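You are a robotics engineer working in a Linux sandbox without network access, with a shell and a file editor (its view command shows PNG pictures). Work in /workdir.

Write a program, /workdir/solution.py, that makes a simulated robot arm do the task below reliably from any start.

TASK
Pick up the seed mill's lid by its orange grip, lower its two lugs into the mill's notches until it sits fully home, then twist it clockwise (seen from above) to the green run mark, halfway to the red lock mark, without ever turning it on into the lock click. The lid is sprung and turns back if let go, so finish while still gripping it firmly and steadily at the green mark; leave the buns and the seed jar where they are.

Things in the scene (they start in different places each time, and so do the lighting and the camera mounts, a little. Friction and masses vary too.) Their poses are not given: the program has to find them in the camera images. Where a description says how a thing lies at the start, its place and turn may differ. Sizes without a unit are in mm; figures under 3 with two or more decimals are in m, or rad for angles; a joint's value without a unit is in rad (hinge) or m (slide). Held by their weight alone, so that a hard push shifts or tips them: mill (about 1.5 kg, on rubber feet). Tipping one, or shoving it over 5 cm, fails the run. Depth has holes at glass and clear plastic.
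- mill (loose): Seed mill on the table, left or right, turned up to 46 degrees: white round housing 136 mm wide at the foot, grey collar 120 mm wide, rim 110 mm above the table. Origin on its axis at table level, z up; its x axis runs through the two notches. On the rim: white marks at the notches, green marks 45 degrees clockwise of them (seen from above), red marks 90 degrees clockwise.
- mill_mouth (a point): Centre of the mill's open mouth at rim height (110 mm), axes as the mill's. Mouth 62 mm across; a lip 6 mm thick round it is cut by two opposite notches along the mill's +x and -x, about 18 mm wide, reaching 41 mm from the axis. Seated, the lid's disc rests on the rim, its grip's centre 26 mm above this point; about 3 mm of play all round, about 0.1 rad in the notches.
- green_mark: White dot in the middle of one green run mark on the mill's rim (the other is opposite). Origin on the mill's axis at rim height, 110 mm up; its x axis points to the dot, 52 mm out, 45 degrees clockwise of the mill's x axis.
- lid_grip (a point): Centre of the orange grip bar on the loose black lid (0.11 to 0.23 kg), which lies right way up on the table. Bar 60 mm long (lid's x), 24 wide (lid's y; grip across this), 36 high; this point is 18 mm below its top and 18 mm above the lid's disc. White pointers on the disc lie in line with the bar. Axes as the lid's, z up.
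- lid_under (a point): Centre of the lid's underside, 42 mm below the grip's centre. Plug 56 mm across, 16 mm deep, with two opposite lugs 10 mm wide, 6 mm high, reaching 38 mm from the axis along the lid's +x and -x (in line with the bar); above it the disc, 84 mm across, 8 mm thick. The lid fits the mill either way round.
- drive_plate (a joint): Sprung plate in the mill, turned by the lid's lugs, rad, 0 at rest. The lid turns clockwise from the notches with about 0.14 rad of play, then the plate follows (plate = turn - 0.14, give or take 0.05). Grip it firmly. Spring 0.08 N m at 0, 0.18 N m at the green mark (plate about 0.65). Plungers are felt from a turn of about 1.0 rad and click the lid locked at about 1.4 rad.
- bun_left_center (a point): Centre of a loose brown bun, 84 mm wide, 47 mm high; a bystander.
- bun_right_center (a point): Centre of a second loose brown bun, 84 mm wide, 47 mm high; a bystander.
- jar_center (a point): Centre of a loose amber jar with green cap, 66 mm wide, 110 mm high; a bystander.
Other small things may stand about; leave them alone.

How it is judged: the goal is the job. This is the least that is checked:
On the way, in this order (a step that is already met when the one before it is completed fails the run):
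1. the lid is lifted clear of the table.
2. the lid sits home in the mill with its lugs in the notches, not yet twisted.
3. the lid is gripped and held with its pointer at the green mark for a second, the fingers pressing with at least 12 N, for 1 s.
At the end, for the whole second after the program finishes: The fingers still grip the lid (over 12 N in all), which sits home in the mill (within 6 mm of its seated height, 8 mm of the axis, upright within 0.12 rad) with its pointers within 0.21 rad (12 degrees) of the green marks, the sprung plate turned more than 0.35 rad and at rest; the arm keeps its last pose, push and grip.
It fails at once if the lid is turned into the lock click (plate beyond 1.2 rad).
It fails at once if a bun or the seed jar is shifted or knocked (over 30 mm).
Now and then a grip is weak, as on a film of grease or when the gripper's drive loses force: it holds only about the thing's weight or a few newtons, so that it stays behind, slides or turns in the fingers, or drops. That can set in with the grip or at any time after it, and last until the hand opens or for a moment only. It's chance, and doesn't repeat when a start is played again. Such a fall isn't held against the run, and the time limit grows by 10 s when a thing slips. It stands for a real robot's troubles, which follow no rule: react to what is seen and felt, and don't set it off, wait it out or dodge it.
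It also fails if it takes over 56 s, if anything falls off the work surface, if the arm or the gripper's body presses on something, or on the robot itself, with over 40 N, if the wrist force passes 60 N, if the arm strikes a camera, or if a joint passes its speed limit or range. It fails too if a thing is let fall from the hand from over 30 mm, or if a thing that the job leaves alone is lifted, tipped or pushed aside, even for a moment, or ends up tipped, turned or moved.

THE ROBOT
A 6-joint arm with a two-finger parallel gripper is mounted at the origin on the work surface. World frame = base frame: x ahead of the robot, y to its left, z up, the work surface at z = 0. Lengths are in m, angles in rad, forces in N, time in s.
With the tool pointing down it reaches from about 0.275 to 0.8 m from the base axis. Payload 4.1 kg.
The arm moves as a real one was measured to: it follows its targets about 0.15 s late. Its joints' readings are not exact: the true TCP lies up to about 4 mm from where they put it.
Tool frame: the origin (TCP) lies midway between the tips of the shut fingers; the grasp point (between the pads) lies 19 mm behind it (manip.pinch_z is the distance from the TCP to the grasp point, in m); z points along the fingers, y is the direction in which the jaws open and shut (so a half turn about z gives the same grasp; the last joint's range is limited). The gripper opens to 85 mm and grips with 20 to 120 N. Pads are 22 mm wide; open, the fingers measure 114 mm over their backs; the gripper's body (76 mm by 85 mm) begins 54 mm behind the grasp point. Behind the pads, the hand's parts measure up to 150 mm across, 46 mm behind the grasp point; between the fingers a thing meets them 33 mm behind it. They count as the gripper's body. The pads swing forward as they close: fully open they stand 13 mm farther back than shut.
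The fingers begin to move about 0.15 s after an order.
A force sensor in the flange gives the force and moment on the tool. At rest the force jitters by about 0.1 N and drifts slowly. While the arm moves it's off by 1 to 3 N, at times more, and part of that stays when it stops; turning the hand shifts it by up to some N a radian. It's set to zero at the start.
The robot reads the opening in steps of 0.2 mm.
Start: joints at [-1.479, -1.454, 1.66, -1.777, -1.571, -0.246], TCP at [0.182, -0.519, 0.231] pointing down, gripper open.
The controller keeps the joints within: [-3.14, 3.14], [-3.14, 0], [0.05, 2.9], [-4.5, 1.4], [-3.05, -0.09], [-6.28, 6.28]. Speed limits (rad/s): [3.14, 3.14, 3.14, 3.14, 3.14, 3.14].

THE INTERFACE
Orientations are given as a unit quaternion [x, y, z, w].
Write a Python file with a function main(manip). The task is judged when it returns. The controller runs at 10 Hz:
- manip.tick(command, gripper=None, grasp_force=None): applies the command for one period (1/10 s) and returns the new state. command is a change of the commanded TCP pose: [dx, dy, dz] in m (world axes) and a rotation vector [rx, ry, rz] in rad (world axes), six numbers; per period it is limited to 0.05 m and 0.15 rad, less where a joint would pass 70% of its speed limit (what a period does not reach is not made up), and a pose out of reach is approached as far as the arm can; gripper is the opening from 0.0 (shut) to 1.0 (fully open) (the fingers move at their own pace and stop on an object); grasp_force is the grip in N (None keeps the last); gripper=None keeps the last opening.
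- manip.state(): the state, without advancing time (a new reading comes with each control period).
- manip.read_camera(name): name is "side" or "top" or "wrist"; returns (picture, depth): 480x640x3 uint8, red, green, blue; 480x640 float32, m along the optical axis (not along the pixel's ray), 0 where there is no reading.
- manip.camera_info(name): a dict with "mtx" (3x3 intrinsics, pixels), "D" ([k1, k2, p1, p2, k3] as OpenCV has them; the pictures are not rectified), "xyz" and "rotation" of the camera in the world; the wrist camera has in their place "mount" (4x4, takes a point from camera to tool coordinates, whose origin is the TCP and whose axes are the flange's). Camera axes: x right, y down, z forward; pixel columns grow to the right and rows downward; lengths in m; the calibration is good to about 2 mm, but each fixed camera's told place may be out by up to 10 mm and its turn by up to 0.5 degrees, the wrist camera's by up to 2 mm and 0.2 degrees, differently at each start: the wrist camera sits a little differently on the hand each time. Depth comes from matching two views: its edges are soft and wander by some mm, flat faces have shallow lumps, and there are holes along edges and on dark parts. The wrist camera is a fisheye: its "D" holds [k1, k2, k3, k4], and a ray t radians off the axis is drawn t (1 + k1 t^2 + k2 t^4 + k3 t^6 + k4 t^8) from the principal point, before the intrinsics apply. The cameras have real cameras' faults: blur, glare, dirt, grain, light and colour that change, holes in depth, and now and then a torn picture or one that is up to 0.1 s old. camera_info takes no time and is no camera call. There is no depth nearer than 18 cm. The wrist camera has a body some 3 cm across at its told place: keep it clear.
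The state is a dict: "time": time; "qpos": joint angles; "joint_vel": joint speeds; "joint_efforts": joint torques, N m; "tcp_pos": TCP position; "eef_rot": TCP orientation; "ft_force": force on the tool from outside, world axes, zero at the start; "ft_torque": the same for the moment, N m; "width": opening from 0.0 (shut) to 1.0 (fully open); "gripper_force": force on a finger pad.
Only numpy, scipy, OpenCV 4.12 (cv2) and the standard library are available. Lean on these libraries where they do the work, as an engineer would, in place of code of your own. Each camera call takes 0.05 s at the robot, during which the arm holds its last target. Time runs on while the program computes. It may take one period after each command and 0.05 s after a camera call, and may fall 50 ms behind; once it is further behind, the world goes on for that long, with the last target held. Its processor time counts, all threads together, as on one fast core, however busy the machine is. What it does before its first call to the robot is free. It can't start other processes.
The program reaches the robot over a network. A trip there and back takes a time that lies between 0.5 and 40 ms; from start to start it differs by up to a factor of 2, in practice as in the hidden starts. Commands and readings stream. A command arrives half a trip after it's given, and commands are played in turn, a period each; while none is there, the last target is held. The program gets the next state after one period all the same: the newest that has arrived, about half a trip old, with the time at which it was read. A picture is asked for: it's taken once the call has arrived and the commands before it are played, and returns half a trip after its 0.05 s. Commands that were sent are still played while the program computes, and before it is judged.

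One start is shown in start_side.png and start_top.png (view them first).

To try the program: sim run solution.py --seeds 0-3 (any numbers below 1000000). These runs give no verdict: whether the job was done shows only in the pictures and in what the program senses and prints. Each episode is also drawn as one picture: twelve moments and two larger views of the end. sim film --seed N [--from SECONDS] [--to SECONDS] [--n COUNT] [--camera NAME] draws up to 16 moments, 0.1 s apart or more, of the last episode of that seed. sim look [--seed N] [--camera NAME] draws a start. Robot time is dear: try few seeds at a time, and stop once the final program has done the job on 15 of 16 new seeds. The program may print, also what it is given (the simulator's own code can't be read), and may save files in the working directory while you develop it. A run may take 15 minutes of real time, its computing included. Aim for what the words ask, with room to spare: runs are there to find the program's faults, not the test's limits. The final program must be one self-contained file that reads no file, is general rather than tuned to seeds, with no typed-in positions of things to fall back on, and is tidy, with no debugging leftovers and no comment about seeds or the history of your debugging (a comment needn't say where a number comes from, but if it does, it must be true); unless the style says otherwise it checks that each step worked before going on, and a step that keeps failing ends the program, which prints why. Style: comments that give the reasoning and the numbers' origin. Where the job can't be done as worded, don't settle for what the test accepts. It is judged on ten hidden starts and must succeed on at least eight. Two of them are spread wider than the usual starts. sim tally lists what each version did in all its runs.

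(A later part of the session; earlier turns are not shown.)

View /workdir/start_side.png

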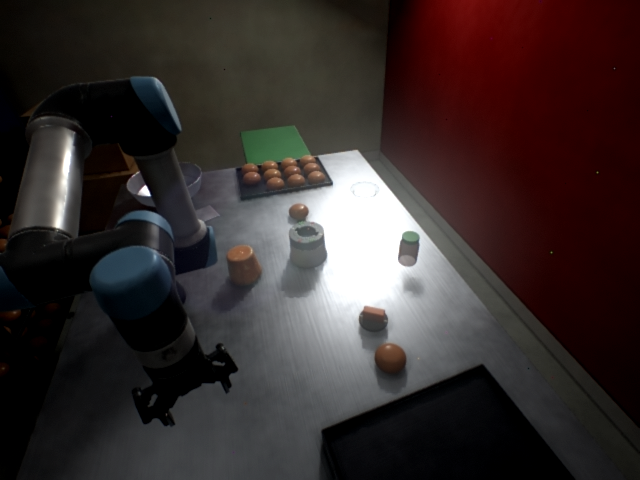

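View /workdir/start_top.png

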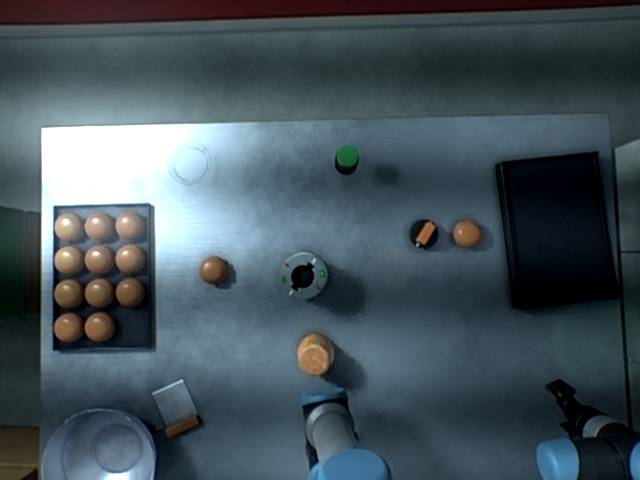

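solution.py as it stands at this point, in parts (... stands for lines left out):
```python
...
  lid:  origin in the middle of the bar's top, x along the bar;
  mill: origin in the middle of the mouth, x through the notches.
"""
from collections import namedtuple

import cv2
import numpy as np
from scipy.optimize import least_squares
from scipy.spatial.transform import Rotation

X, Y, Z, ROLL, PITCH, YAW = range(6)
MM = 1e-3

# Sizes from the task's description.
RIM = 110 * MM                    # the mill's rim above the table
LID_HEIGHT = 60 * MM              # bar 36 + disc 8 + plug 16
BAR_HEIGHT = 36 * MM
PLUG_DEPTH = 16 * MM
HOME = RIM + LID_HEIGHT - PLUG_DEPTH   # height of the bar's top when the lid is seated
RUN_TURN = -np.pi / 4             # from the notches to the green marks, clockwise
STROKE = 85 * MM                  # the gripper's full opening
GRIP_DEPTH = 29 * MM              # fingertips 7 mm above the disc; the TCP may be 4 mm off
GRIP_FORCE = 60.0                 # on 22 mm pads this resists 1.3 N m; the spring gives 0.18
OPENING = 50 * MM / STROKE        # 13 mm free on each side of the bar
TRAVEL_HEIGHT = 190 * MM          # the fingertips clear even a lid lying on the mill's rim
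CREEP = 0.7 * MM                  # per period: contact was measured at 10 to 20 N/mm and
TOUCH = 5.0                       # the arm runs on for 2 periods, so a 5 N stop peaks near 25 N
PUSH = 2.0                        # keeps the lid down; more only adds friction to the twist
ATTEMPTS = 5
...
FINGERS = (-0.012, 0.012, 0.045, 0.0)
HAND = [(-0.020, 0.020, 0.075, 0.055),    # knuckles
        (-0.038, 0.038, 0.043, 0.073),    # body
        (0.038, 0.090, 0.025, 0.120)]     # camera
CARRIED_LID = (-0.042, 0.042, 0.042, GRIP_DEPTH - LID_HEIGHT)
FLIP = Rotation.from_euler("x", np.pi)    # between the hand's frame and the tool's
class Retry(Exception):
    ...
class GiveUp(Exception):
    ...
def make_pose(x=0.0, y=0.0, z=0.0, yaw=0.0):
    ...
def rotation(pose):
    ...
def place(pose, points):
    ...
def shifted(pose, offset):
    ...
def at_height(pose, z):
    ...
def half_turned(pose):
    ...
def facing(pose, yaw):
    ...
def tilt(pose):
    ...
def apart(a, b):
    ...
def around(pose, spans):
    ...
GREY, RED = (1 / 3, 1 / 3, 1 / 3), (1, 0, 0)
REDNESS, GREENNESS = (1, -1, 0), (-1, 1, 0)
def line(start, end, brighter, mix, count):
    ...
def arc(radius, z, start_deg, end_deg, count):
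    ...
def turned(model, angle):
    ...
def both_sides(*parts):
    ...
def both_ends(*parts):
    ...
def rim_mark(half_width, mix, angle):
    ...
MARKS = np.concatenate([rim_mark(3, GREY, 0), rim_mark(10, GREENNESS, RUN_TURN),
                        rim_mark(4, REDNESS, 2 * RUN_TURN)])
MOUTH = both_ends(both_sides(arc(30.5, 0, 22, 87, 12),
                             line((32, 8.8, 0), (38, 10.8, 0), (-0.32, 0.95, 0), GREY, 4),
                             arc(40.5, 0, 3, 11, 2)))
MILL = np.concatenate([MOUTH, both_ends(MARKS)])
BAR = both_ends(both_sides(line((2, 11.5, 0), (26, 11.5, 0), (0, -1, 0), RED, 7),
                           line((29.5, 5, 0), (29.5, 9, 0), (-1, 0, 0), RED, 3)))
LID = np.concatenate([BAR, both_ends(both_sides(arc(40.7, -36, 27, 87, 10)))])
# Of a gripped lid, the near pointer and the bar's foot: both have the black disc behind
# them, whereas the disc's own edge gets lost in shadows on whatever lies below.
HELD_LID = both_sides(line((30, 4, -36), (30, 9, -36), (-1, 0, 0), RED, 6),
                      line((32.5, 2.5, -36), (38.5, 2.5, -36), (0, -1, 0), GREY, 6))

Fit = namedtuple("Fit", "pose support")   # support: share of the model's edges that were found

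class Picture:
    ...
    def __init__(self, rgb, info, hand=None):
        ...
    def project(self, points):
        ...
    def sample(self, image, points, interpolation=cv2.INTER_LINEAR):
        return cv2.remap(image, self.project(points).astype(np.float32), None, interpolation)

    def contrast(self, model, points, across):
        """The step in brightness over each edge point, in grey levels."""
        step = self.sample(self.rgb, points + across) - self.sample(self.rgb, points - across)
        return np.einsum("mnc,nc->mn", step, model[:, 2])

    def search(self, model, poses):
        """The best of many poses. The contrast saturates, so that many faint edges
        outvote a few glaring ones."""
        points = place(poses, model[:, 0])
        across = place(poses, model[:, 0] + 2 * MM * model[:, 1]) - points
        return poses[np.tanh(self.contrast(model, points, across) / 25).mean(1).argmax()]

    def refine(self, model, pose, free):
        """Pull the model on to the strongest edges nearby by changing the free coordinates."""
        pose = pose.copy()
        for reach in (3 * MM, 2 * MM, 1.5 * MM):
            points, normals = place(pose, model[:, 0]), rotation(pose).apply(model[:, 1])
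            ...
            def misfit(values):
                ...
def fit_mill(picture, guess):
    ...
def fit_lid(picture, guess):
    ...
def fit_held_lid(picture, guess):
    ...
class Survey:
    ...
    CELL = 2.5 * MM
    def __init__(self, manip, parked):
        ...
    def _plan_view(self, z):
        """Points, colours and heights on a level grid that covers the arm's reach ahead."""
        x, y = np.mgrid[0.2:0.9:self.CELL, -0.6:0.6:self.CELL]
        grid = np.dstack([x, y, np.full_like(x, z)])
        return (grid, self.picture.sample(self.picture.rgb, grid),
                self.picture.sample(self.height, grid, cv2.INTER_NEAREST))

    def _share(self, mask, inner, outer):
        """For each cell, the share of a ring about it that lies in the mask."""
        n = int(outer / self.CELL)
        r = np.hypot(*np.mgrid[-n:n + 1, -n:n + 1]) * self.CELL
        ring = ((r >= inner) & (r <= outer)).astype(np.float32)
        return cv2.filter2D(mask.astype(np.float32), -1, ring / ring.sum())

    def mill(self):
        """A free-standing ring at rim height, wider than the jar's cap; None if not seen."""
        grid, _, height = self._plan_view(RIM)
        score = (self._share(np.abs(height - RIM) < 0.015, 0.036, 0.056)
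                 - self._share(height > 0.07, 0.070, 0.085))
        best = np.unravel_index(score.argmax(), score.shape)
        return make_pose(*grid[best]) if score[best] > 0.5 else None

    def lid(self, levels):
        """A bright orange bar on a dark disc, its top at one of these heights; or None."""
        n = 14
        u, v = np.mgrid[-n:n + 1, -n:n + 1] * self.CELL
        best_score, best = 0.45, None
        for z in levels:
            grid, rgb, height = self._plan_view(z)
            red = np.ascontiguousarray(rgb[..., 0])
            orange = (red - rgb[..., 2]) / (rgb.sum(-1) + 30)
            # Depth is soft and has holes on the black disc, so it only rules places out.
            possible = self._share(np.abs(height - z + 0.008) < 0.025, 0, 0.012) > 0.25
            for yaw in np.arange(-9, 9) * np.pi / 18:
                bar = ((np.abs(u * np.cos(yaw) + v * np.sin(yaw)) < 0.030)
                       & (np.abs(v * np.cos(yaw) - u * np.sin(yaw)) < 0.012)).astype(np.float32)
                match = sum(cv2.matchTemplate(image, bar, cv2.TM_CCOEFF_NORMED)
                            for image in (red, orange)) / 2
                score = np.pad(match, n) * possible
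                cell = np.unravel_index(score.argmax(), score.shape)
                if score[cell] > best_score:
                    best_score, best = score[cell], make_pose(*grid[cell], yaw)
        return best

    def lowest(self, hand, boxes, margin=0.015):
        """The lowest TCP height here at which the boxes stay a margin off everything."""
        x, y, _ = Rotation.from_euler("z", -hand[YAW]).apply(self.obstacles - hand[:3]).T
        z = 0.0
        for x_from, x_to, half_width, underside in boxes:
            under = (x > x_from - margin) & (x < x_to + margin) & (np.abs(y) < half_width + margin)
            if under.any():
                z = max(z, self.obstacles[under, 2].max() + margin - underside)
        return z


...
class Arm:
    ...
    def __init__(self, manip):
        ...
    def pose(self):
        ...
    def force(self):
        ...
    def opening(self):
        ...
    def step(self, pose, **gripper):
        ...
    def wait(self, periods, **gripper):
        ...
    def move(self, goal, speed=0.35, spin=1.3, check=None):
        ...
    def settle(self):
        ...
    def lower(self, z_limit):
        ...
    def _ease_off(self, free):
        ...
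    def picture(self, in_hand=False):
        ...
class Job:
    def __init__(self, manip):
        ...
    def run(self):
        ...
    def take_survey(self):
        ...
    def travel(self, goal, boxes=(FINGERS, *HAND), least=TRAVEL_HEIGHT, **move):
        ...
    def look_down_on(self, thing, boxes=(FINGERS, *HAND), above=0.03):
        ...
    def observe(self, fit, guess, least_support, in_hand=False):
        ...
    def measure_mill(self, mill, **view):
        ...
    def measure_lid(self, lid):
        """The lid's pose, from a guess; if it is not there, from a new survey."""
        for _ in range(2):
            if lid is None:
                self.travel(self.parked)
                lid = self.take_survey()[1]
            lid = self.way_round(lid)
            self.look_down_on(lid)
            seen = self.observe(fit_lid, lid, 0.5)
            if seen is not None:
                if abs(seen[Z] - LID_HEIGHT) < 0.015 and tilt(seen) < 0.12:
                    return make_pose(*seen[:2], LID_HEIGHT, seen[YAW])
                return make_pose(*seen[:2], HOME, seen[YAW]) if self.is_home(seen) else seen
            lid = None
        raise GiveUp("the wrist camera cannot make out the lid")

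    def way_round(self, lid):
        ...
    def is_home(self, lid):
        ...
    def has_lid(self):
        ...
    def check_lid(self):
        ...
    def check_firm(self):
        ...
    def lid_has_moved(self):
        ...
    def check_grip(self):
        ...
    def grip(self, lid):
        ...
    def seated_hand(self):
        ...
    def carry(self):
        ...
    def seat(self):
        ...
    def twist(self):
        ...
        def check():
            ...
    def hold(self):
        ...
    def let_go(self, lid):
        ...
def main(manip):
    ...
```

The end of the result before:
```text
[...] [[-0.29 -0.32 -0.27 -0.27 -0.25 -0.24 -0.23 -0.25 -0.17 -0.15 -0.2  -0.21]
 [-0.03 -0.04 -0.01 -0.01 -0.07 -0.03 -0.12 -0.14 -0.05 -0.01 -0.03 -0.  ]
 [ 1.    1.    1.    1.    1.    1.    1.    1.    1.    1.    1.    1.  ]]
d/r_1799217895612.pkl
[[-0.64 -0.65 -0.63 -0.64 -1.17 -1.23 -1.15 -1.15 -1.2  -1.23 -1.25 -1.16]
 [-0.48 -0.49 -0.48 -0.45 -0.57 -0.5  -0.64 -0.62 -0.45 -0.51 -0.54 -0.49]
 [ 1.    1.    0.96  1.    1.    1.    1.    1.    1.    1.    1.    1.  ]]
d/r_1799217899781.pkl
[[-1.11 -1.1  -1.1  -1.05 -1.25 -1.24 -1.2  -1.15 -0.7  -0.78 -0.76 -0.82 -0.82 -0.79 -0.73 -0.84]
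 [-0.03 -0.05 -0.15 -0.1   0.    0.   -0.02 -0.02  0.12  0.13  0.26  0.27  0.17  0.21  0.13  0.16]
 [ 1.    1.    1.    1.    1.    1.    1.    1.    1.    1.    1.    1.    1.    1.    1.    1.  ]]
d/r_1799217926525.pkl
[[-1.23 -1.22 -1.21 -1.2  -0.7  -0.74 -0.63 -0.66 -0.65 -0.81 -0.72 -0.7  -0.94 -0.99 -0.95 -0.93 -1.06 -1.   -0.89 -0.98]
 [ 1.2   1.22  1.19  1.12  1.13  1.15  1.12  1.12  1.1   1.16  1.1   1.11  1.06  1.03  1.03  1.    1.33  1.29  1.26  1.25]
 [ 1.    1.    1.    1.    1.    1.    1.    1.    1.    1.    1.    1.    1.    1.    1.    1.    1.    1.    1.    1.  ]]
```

```bash
cd /workdir; mkdir -p d/old; mv d/r_* d/old; cat solution.py wrap.py > dev.py; sim run dev.py --seeds 4-9 | cut -c1-260
```

```text
seed 4: ran (24.81 s, 0.72 s of it while the program computed)
  peaks (forces smoothed over 0.04 s; joint_speed as a share of its limit): {'wrist_N': 13.14, 'joint_speed': 0.4}
  printed:
      take_survey  0.1   
      measure_mill 6.3 [ 556.3   96.   110.     0.     0.  -669. ]  
      measure_lid  9.2 [  530.2  -173.4    60.      0.      0.  -1243. ]  
      grip         11.9  held [ 0.8 -0.  29. ] z=31.2 F[0.8 0.1 2.7] Tz -0.00 w23.0 g60
      carry        15.1   
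      seat         19.7   z=125.5 F[ 2.3 -1.2  2.9] Tz 0.01 w23.0 g60
      twist        21.7   z=125.5 F[-1.9 -0.4  5.2] Tz 0.46 w23.0 g61
    Holding the lid at 61 N; after the twist its pointer was -0.8 deg from the green mark
      hold         23.5   z=125.5 F[-2.2 -0.   5.3] Tz 0.45 w23.0 g61
      sup m0.97 m0.99 m0.97 m0.99 l1.00 l1.00 h1.00 h1.00 h1.00 h1.00 h0.96 h1.00 h0.92 h0.92 h1.00 h1.00 h1.00 h1.00
      held [(0.8, -0.0, 29.0), (0.8, -0.1, 29.0), (0.7, 0.1, 29.0), (0.7, 0.0, 29.0), (0.8, -0.0, 29.0), (0.9, -0.0, 29.0)]
       d/r_1799218054636.pkl
seed 5: ran (24.2 s, 0.41 s of it while the program computed)
  peaks (forces smoothed over 0.04 s; joint_speed as a share of its limit): {'wrist_N': 17.13, 'joint_speed': 0.33}
  printed:
      take_survey  0.1   
      measure_mill 4.2 [ 468.3 -188.4  110.     0.     0.  -342.8]  
      measure_lid  7.7 [ 510.9  294.    60.     0.     0.  1160.9]  
      grip         10.4  held [-0.3 -0.9 29. ] z=31.2 F[ 0.6 -4.1  2.3] Tz 0.17 w23.0 g61
      carry        14.5   
      seat         19.1   z=125.6 F[-0.4 -2.1  3.2] Tz 0.07 w23.0 g61
      twist        21.1   z=125.6 F[-3.6 -2.7  5.1] Tz 0.45 w23.0 g61
    Holding the lid at 61 N; after the twist its pointer was -1.7 deg from the green mark
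      hold         22.9   z=125.7 F[-3.  -2.5  4.9] Tz 0.44 w23.0 g61
      sup m0.98 m0.98 m0.98 m0.98 l0.96 l0.94 h1.00 h1.00 h1.00 h1.00 h1.00 h1.00 h1.00 h1.00 h1.00 h1.00 h1.00 h1.00
      held [(-0.3, -0.9, 29.0), (-0.3, -0.8, 29.0), (-0.3, -0.6, 29.0), (-0.4, -0.6, 29.0), (-0.7, -0.5, 29.0), (-0.8, -0.5, 29.0)]
       d/r_1799218053733.pkl
seed 6: ran (25.24 s, 0.76 s of it while the program computed)
  peaks (forces smoothed over 0.04 s; joint_speed as a share of its limit): {'wrist_N': 17.69, 'joint_speed': 0.31}
  printed:
      take_survey  0.1   
      measure_mill 5.8 [ 456.4  127.3  110.     0.     0.  -198.5]  
      measure_lid  9.1 [  586.2  -237.     60.      0.      0.  -1490.1]  
      grip         11.9  held [-0.9 -1.  29. ] z=31.2 F[ 0.7 -0.3  3.1] Tz -0.00 w23.0 g61
      carry        15.5   
      seat         20.1   z=125.7 F[-2.2  0.1  4.1] Tz -0.11 w23.0 g62
      twist        22.1   z=125.7 F[-1.5 -0.8  4.8] Tz 0.34 w23.0 g62
    Holding the lid at 62 N; after the twist its pointer was -1.5 deg from the green mark
      hold         23.9   z=125.7 F[-1.4 -0.4  4.5] Tz 0.36 w23.0 g62
      sup m0.98 m0.97 m0.99 m0.98 l0.96 l0.99 h1.00 h1.00 h0.96 h1.00 h1.00 h1.00 h0.96 h1.00 h1.00 h1.00 h1.00 h1.00
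      held [(-1.0, -1.0, 29.0), (-1.2, -1.0, 29.0), (-0.6, -0.7, 29.0), (-1.0, -0.7, 29.0), (-0.3, -0.7, 29.0), (-0.5, -0.7, 29.0)]
       d/r_1799218056486.pkl
seed 7: ran (24.72 s, 0.53 s of it while the program computed)
  peaks (forces smoothed over 0.04 s; joint_speed as a share of its limit): {'wrist_N': 16.08, 'joint_speed': 0.4}
  printed:
      take_survey  0.1   
      measure_mill 4.7 [ 498.9 -113.6  110.     0.     0.  -436.8]  
      measure_lid  8.5 [  545.6   307.8    60.      0.      0.  -1212.4]  
      grip         11.2  held [-0.2  0.3 29. ] z=31.2 F[0.5 0.2 2.6] Tz 0.00 w23.0 g61
      carry        15.0   
      seat         19.6   z=125.7 F[-0.1  1.   4. ] Tz -0.02 w23.0 g61
      twist        21.6   z=125.7 F[-1.2 -0.6  3. ] Tz 0.39 w23.0 g61
    Holding the lid at 61 N; after the twist its pointer was -1.1 deg from the green mark
      hold         23.4   z=125.7 F[-0.8 -0.9  3.2] Tz 0.38 w23.0 g61
      sup m0.99 m0.99 m0.99 m0.99 l0.99 l0.99 h1.00 h1.00 h1.00 h1.00 h1.00 h1.00 h1.00 h1.00 h1.00 h1.00 h1.00 h1.00
      held [(-0.2, 0.3, 29.0), (-0.3, 0.4, 29.0), (-0.6, 0.6, 29.0), (-0.5, 0.6, 29.0), (-0.3, 0.4, 29.0), (-0.4, 0.4, 29.0)]
       d/r_1799218057594.pkl
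seed 8: ran (26.64 s, 0.66 s of it while the program computed)
  peaks (forces smoothed over 0.04 s; joint_speed as a share of its limit): {'wrist_N': 13.51, 'joint_speed': 0.38}
  printed:
      take_survey  0.1   
      measure_mill 6.7 [505.7 245.5 110.    0.    0.  462.4]  
      measure_lid  10.3 [ 538.  -195.9   60.     0.     0.   271.2]  
      grip         13.1  held [-0.5  1.  29. ] z=31.2 F[6.  0.5 2.9] Tz -0.06 w23.0 g61
      carry        16.9   
      seat         21.5   z=125.6 F[7.2 2.3 3.4] Tz -0.05 w23.0 g61
      twist        23.5   z=125.6 F[ 3.7 -0.9  4.6] Tz 0.35 w23.0 g61
    Holding the lid at 61 N; after the twist its pointer was -1.0 deg from the green mark
      hold         25.3   z=125.6 F[ 3.8 -1.   4.6] Tz 0.35 w23.0 g61
      sup m0.97 m0.98 m0.98 m0.98 l1.00 l1.00 h1.00 h1.00 h1.00 h1.00 h1.00 h1.00 h1.00 h1.00 h1.00 h1.00 h1.00 h1.00
      held [(-0.5, 1.0, 29.0), (-0.4, 1.0, 29.0), (-0.3, 1.0, 29.0), (-0.4, 1.0, 29.0), (-0.5, 1.0, 29.0), (-0.6, 1.0, 29.0)]
       d/r_1799218095123.pkl
seed 9: ran (17.03 s, 1.97 s of it while the program computed)
  peaks (forces smoothed over 0.04 s; joint_speed as a share of its limit): {'wrist_N': 1.17, 'joint_speed': 0.37}
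  printed:
      take_survey  0.1   
      measure_mill 4.9 [ 647.7 -207.3  110.     0.     0.   447.3]  
      take_survey  11.5   
    Stopped: the wrist camera cannot make out the lid
      sup m0.99 m0.99 m0.98 m0.98 l0.25 l0.26 l0.24 l0.28 l0.30 l0.31 l0.30 l0.25
      held []
       d/r_1799218083435.pkl
seed 4 drawn, picture: /workdir/pics/film_16_4.png
seed 5 drawn, picture: /workdir/pics/film_16_5.png
seed 6 drawn, picture: /workdir/pics/film_16_6.png
seed 7 drawn, picture: /workdir/pics/film_16_7.png
seed 8 drawn, picture: /workdir/pics/film_16_8.png
seed 9 drawn, picture: /workdir/pics/film_16_9.png
6 run
```

```bash
cd /workdir; cat > t5.py <<'E'
import pickle,sys
from solution import *
L,F,O=pickle.load(open(sys.argv[1],'rb'))
o=[o for o in O if o[0]=='fit_lid'][0]; print(o)
d=F[0][4]; h=cv2.applyColorMap(np.clip((1.35-d)/.3*255,0,255).astype('u1'),cv2.COLORMAP_TURBO); h[d==0]=0
cv2.imwrite('m.png',np.hstack([F[0][3][...,::-1],h,F[o[1]][3][...,::-1]]))
E
python3 t5.py d/r_1799218083435.pkl
```

View /workdir/m.png

View /workdir/pics/film_16_8.png

```text
('fit_lid', 7, array([ 0.2875   , -0.145    ,  0.06     ,  0.       ,  0.       ,
       -0.6981317]), array([ 0.27834233, -0.15327526,  0.09242682,  0.38894866,  0.46062577,
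       -1.00365164]), np.float64(0.25))
```

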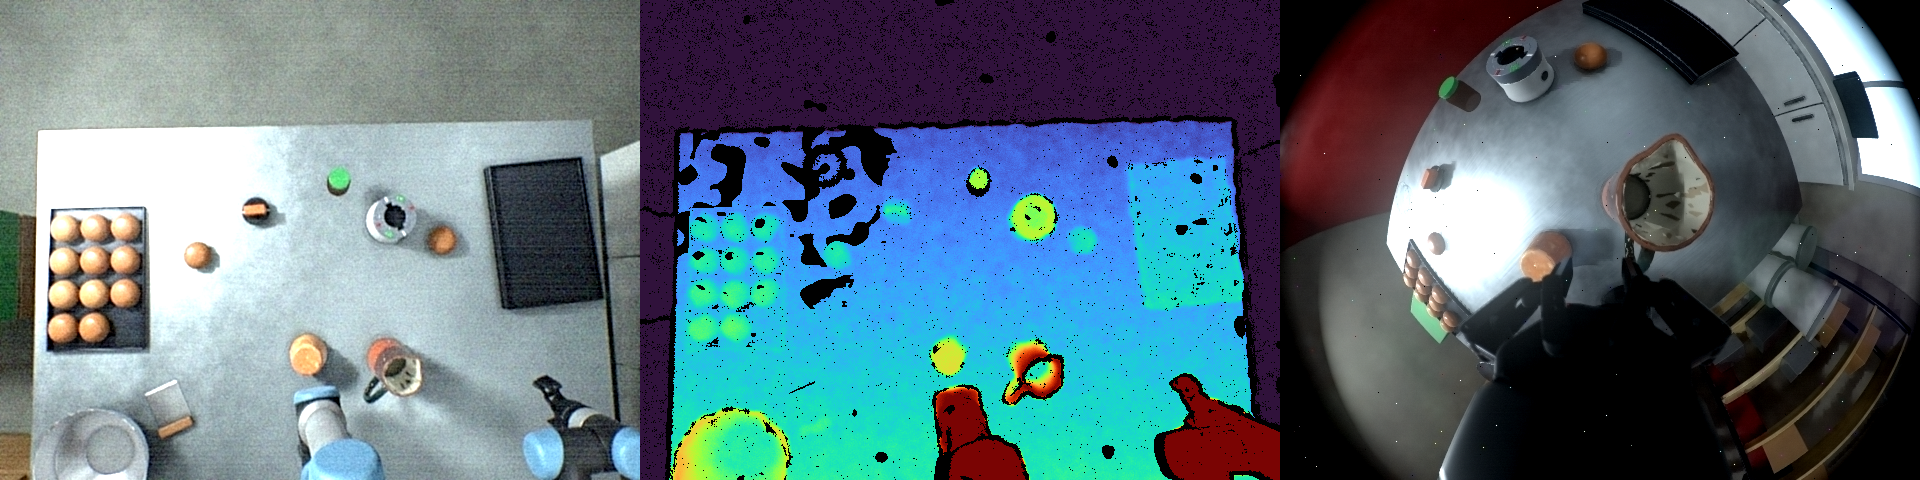

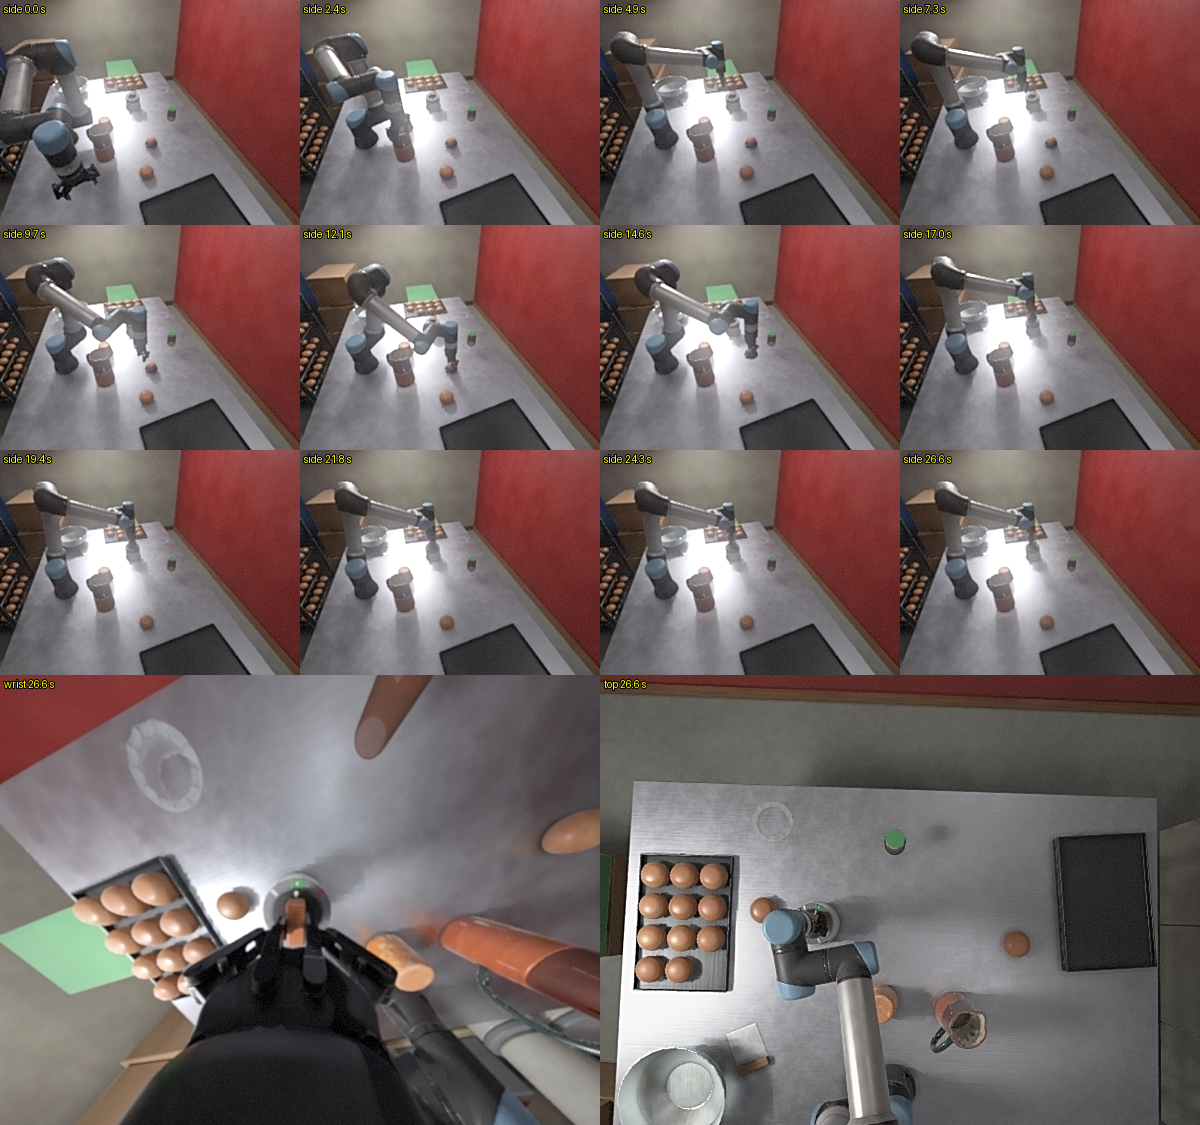

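```bash
cd /workdir; python3 - <<'E'
s=open('solution.py').read()
def rep(a,b):
    global s
    assert s.count(a)==1,a
    s=s.replace(a,b)
rep('''    def search(self, model, poses):
        """The best of many poses. The contrast saturates, so that many faint edges
        outvote a few glaring ones."""
        points = place(poses, model[:, 0])
        across = place(poses, model[:, 0] + 2 * MM * model[:, 1]) - points
        return poses[np.tanh(self.contrast(model, points, across) / 25).mean(1).argmax()]
''','''    def score(self, model, poses, blur=2 * MM):
        """How well the model fits at each pose, 1 at best. The contrast saturates, so that
        many faint edges outvote a few glaring ones."""
        points = place(poses, model[:, 0])
        across = place(poses, model[:, 0] + blur * model[:, 1]) - points
        return np.tanh(self.contrast(model, points, across) / 25).mean(1)

    def search(self, model, poses):
        return poses[self.score(model, poses).argmax()]
''')
i=s.index("    def lid(self, levels)"); j=s.index("    def lowest(")
s=s[:i]+'''    def _orange_spots(self, z, count=6):
        """Places where something narrow and orange has its top at about this height."""
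        grid, rgb, height = self._plan_view(z)
        orange = (rgb[..., 0] - rgb[..., 2]) / (rgb.sum(-1) + 30)
        score = self._mean(orange, 0, 0.010) - self._mean(orange, 0.025, 0.040)
        # Depth is soft and has holes on the black disc, so it only rules places out.
        score *= self._mean(np.abs(height - z + 0.008) < 0.025, 0, 0.012) > 0.25
        score *= self._mean(height > z + 0.04, 0, 0.03) < 0.1
        peaks = (score > 0.01) & (score == maximum_filter(score, 21))
        return grid[peaks][np.argsort(-score[peaks])[:count]]

    def lid(self, levels):
        """The lid, with its bar's top at one of these heights; None if not seen. Buns and
        crockery are orange too, but lack the straight bar on a dark disc."""
        spans = {X: (0.02, 0.004), Y: (0.02, 0.004), YAW: (np.pi / 2, 0.2)}
        best_score, best = 0.6, None
        for spot in np.concatenate([self._orange_spots(z) for z in levels]):
            poses = around(make_pose(*spot), spans)
            scores = self.picture.score(LID_FROM_AFAR, poses, blur=4 * MM)
            if scores.max() > best_score:
                best_score, best = scores.max(), poses[scores.argmax()]
        return best

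'''+s[j:]
rep('''    def _share(self, mask, inner, outer):
        """For each cell, the share of a ring about it that lies in the mask."""''','''    def _mean(self, image, inner, outer):
        """For each cell, the image's mean over a ring about it."""''')
rep("mask.astype(np.float32)","image.astype(np.float32)")
s=s.replace("self._share(","self._mean(")
rep("from scipy.optimize","from scipy.ndimage import maximum_filter\nfrom scipy.optimize")
rep("# Of a gripped lid,","""# Among other things the bar must stand out in colour as well.
LID_FROM_AFAR = np.concatenate([LID[::2], both_ends(both_sides(
    line((5, 11.5, 0), (25, 11.5, 0), (0, -1, 0), REDNESS, 4)))])
# Of a gripped lid,""")
open('solution.py','w').write(s)
E
cat > t6.py <<'E'
import pickle,glob,sys,time
from solution import *
np.set_printoptions(precision=2,suppress=True,linewidth=200)
for f in sorted(glob.glob('d/r_*')+glob.glob('d/old/r_*')):
    L,F,O=pickle.load(open(f,'rb')); T=[x for x in F if x[1]=='top']
    for k in range(0,len(T),3):
        it=iter(T[k:k+3])
        class Mp:
            def read_camera(s,c): x=next(it); return x[3],x[4]
            def camera_info(s,c): return T[0][2]
        sv=Survey(Mp(),np.array([.182,-.519,.23,0,0,0])); t=time.process_time(); l=sv.lid([.06]); t=time.process_time()-t
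        sc=[[sv.picture.score(LID_FROM_AFAR,around(make_pose(*p),{X:(.02,.004),Y:(.02,.004),YAW:(np.pi/2,.2)}),.004).max() for p in sv._orange_spots(z)] for z in (.06,.162)]
        o=[o[3] for o in O if o[0]=='fit_lid'][0]
        print(f[-9:],np.array(sc[0]),np.array(sc[1]),(facing(l,o[5])-o)[[0,1,5]]*[1e3,1e3,1] if l is not None else None,'%.2f'%t)
E
OMP_NUM_THREADS=1 python3 t6.py
```

```text
95301.pkl [0.91 0.43 0.4  0.42 0.4  0.42] [0.43] [10.18  0.15 -0.1 ] 0.17
95612.pkl [0.41 0.45 0.76 0.41 0.39 0.41] [0.48 0.33] [6.01 1.86 0.02] 0.18
99781.pkl [0.95 0.24 0.29 0.42 0.27 0.42] [0.49] [ 0.82 -7.83  0.11] 0.17
26525.pkl [0.94 0.26 0.28 0.32 0.31 0.29] [] [-6.46 12.88 -0.04] 0.20
53733.pkl [0.94 0.28 0.35 0.42 0.36 0.21] [] [ 0.65 -3.55  0.04] 0.17
54636.pkl [0.94 0.28 0.25 0.25 0.38 0.35] [0.49] [-9.22  2.93  0.04] 0.17
56486.pkl [0.43 0.28 0.95 0.31 0.29 0.22] [0.4  0.26] [ 1.29 -6.07 -0.05] 0.17
57594.pkl [0.27 0.41 0.89 0.31 0.26 0.41] [] [-2.66 -4.35  0.01] 0.22
83435.pkl [0.82 0.52 0.45 0.52 0.55 0.44] [0.63] [413.66 342.78  -0.4 ] 0.19
83435.pkl [0.81 0.53 0.55 0.44 0.53 0.53] [0.65] [416.16 340.28  -0.6 ] 0.21
95123.pkl [0.87 0.32 0.29 0.34 0.23 0.38] [0.43] [-0.03 -5.16 -0.07] 0.17
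```

```bash
cd /workdir; python3 - <<'E'
s=open('solution.py').read()
def rep(a,b):
    global s
    assert s.count(a)==1,a
    s=s.replace(a,b)
rep("count=6):","count=10):")
rep("best_score, best = 0.6, None","best_score, best = 0.55, None")
rep("abs(seen[Z] - LID_HEIGHT) < 0.015 and tilt(seen) < 0.12","abs(seen[Z] - LID_HEIGHT) < 0.02 and tilt(seen) < 0.25")
open('solution.py','w').write(s)
E
mv d/r_* d/old; cat solution.py wrap.py > dev.py; sim run dev.py --seeds 9-16 | grep -v -e drawn -e take_survey -e printed -e ' carry ' -e ' hold ' | cut -c1-220
```

```text
seed 9: ran (24.41 s, 0.72 s of it while the program computed)
  peaks (forces smoothed over 0.04 s; joint_speed as a share of its limit): {'wrist_N': 11.81, 'joint_speed': 0.37}
      measure_mill 5.0 [ 647.7 -207.2  110.     0.     0.   446.5]  
      measure_lid  8.3 [ 683.1  186.7   60.     0.     0.  1637.2]  
      grip         11.1  held [-1.1 -1.  29. ] z=31.3 F[-4.1  2.3  1.9] Tz -0.10 w23.0 g61
      seat         19.3   z=125.6 F[-2.7  3.4  4.2] Tz -0.04 w23.0 g61
      twist        21.3   z=125.7 F[-1.4 -0.6  3.6] Tz 0.47 w23.0 g61
    Holding the lid at 61 N; after the twist its pointer was -1.7 deg from the green mark
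      sup m0.99 m0.99 m0.97 m0.98 l0.97 l0.99 h1.00 h1.00 h1.00 h1.00 h1.00 h1.00 h1.00 h1.00 h0.96 h0.96 h1.00 h1.00
      held [(-1.1, -1.0, 29.0), (-1.0, -1.0, 29.0), (-1.1, -0.9, 29.0), (-1.0, -0.9, 29.0), (-1.3, -0.7, 29.0), (-1.4, -0.6, 29.0)]
       d/r_1799218207841.pkl
seed 10: ran (31.35 s, 0.95 s of it while the program computed)
  peaks (forces smoothed over 0.04 s; joint_speed as a share of its limit): {'wrist_N': 16.81, 'joint_speed': 0.41}
      measure_mill 6.1 [ 553.3  170.4  110.     0.     0.  -559.7]  
      measure_lid  9.6 [  479.3  -252.9    60.      0.      0.  -1567.8]  
      grip         12.3  held [-0.2  0.9 29. ] z=31.2 F[0.5 0.4 2.9] Tz -0.03 w23.0 g60
    20.3 s: the lid has slipped in the fingers; starting over from the grip
      let_go       21.4 [ 552.8  169.6  157.2    0.     0.  -559.7]  
      measure_lid  22.5 [ 554.1  171.1  154.     0.     0.  -565.4]  
      grip         25.2  held [ 0.6  1.1 29. ] z=125.2 F[ 0.4 -0.3  2.3] Tz 0.04 w23.0 g60
      seat         26.3   z=125.1 F[ 0.3 -1.   6.8] Tz 0.06 w23.0 g61
      twist        28.3   z=125.2 F[-2.6 -1.5  9.7] Tz 0.45 w23.0 g61
    Holding the lid at 61 N; after the twist its pointer was not seen against the green mark
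      sup m0.97 m0.97 m0.98 m0.98 l0.99 l0.99 h1.00 h1.00 h1.00 h1.00 h1.00 h1.00 h1.00 h1.00 l0.95 l0.96 h1.00 h1.00 h1.00 h1.00 h1.00 h1.00 h1.00 h1.00
      held [(-0.2, 0.8, 29.0), (-0.1, 0.9, 29.0), (0.6, 1.0, 29.0), (1.5, 1.0, 29.0), (0.6, 1.1, 29.0), (0.6, 1.1, 29.0), (0.1, 1.0, 29.0), (0.1, 0.9, 29.0)]
       d/r_1799218221304.pkl
seed 11: ran (33.77 s, 0.97 s of it while the program computed)
  peaks (forces smoothed over 0.04 s; joint_speed as a share of its limit): {'wrist_N': 13.49, 'joint_speed': 0.6}
      measure_mill 6.2 [ 580.8   72.4  110.     0.     0.  -754. ]  
      measure_lid  9.7 [ 498.5 -171.3   60.     0.     0.   681. ]  
      grip         12.5  held [-0.3 -0.6 29. ] z=31.2 F[2.3 1.8 3.9] Tz 0.01 w23.0 g60
    12.7 s: the grip is weak; starting over from the grip
      let_go       15.7 [ 498.5 -171.3   60.     0.     0.   681. ]  
      measure_lid  17.8 [ 499.2 -171.4   60.     0.     0.   684.3]  
      grip         20.5  held [-0.7 -0.6 29. ] z=31.2 F[2.5 1.4 3.3] Tz -0.01 w23.0 g60
      seat         28.7   z=125.6 F[0.1 0.  4.6] Tz 0.01 w23.0 g60
      twist        30.7   z=125.7 F[0.6 0.  4.2] Tz 0.39 w23.0 g60
    Holding the lid at 60 N; after the twist its pointer was -1.7 deg from the green mark
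      sup m0.98 m0.98 m0.99 m0.99 l1.00 l1.00 h1.00 h1.00 l0.97 l1.00 h1.00 h1.00 h1.00 h1.00 h1.00 h1.00 h1.00 h1.00 h1.00 h1.00 h1.00 h1.00
      held [(-0.2, -0.6, 29.0), (-0.7, -0.6, 29.0), (-0.7, -0.6, 29.0), (-1.2, -0.7, 29.0), (-1.0, -0.7, 29.0), (-0.7, -0.6, 29.0), (-0.7, -0.6, 29.0)]
       d/r_1799218218580.pkl
seed 12: ran (25.22 s, 0.73 s of it while the program computed)
  peaks (forces smoothed over 0.04 s; joint_speed as a share of its limit): {'wrist_N': 20.41, 'joint_speed': 0.5}
      measure_mill 4.9 [ 435.  -120.6  110.     0.     0.  -512.9]  
      measure_lid  8.8 [  544.5   302.6    60.      0.      0.  -1630.1]  
      grip         11.7  held [-0.1  0.1 29. ] z=31.3 F[-0.2  0.8  2.8] Tz 0.00 w23.0 g61
      seat         20.1   z=125.9 F[ 1.5 -0.3  3.7] Tz -0.05 w23.0 g61
      twist        22.1   z=125.9 F[-2.9 -0.8  3.3] Tz 0.46 w23.0 g61
    Holding the lid at 61 N; after the twist its pointer was -1.4 deg from the green mark
      sup m0.99 m0.99 m0.97 m0.98 l1.00 l1.00 h1.00 h1.00 h1.00 h1.00 h1.00 h1.00 h1.00 h1.00 h1.00 h1.00 h1.00 h1.00
      held [(-0.1, 0.2, 29.0), (-0.1, 0.2, 29.0), (0.2, 0.1, 29.0), (0.3, 0.2, 29.0), (-0.1, 0.4, 29.0), (-0.3, 0.4, 29.0)]
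       d/r_1799218207002.pkl
seed 13: ran (23.92 s, 0.56 s of it while the program computed)
  peaks (forces smoothed over 0.04 s; joint_speed as a share of its limit): {'wrist_N': 15.66, 'joint_speed': 0.6}
      measure_mill 4.8 [ 521.7  -93.2  110.     0.     0.  -381.3]  
      measure_lid  8.1 [  468.3   226.5    60.      0.      0.  -1589.8]  
      grip         10.9  held [-0.3 -1.2 29. ] z=31.3 F[0.9 1.4 3.7] Tz -0.02 w23.0 g59
      seat         18.9   z=125.7 F[ 0.7 -1.7  4.5] Tz 0.04 w23.0 g60
      twist        20.9   z=125.7 F[-1.  -1.3  2.7] Tz 0.45 w23.0 g59
    Holding the lid at 59 N; after the twist its pointer was -1.5 deg from the green mark
      sup m0.99 m0.99 m0.99 m0.98 l1.00 l1.00 h1.00 h1.00 h1.00 h1.00 h1.00 h1.00 h1.00 h1.00 h1.00 h1.00 h1.00 h1.00
      held [(-0.3, -1.2, 29.0), (-0.3, -1.3, 29.0), (-0.6, -1.2, 29.0), (-0.5, -1.1, 29.0), (-0.7, -1.1, 29.0), (-0.7, -1.0, 29.0)]
       d/r_1799218246897.pkl
seed 14: ran (23.47 s, 0.57 s of it while the program computed)
  peaks (forces smoothed over 0.04 s; joint_speed as a share of its limit): {'wrist_N': 14.79, 'joint_speed': 0.49}
      measure_mill 4.3 [ 454.7 -265.6  110.     0.     0.   577.1]  
      measure_lid  7.7 [ 465.    61.5   60.     0.     0.  -277.8]  
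      grip         10.4  held [-0.3 -0.4 29. ] z=31.2 F[ 0.2 -0.2  2.7] Tz -0.01 w23.0 g60
      seat         18.4   z=125.6 F[ 1.6 -0.   3. ] Tz -0.05 w23.0 g60
      twist        20.4   z=125.5 F[ 0.4 -0.1  1.4] Tz 0.37 w23.0 g60
    Holding the lid at 60 N; after the twist its pointer was -1.3 deg from the green mark
      sup m1.00 m1.00 m1.00 m0.99 l1.00 l1.00 h1.00 h1.00 h1.00 h1.00 h1.00 h1.00 h1.00 h1.00 h1.00 h1.00 h1.00 h1.00
      held [(-0.3, -0.4, 29.0), (-0.3, -0.3, 29.0), (-0.1, -0.4, 29.0), (-0.1, -0.4, 29.0), (-0.1, -0.2, 29.0), (-0.2, -0.3, 29.0)]
       d/r_1799218250622.pkl
seed 15: ran (27.74 s, 0.66 s of it while the program computed)
  peaks (forces smoothed over 0.04 s; joint_speed as a share of its limit): {'wrist_N': 16.79, 'joint_speed': 0.42}
      measure_mill 7.0 [ 502.8  271.4  110.     0.     0.  -726.3]  
      measure_lid  11.2 [ 596.7 -231.6   60.     0.     0.    67.9]  
      grip         13.9  held [-0.6  1.7 29. ] z=31.3 F[-1.9 -0.7  2.8] Tz 0.03 w22.8 g62
      seat         22.6   z=125.9 F[-0.6  0.2  4.1] Tz 0.00 w22.8 g62
      twist        24.6   z=125.9 F[-1.6 -1.3  4.7] Tz 0.44 w22.8 g62
    Holding the lid at 62 N; after the twist its pointer was -0.5 deg from the green mark
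      sup m0.98 m0.98 m0.98 m0.98 l0.97 l0.96 h1.00 h1.00 h1.00 h1.00 h1.00 h1.00 h1.00 h1.00 h0.92 h0.92 h0.96 h0.92
      held [(-0.6, 1.7, 29.0), (-0.7, 1.7, 29.0), (-0.7, 1.7, 29.0), (-0.5, 1.7, 29.0), (-0.6, 1.8, 29.0), (-0.6, 1.8, 29.0)]
       d/r_1799218266006.pkl
seed 16: ran (23.91 s, 0.73 s of it while the program computed)
  peaks (forces smoothed over 0.04 s; joint_speed as a share of its limit): {'wrist_N': 10.66, 'joint_speed': 0.33}
      measure_mill 4.4 [ 576.4 -195.4  110.     0.     0.  -241.1]  
      measure_lid  7.8 [517.6 216.5  60.    0.    0.  645.7]  
      grip         10.5  held [-0.1  0.1 29. ] z=31.2 F[2.8 3.9 2.5] Tz 0.06 w23.0 g60
      seat         18.8   z=125.4 F[2.8 1.3 3.5] Tz -0.00 w23.0 g60
      twist        20.8   z=125.4 F[ 0.5 -0.2  4. ] Tz 0.41 w23.0 g60
    Holding the lid at 60 N; after the twist its pointer was -1.1 deg from the green mark
      sup m0.98 m0.98 m0.97 m0.97 l0.97 l0.93 h1.00 h1.00 h1.00 h1.00 h1.00 h1.00 h1.00 h1.00 h1.00 h1.00 h1.00 h1.00
      held [(-0.0, 0.1, 29.0), (-0.1, 0.1, 29.0), (-0.1, 0.2, 29.0), (-0.1, 0.3, 29.0), (-0.3, 0.4, 29.0), (-0.3, 0.4, 29.0)]
       d/r_1799218266194.pkl
8 run
```

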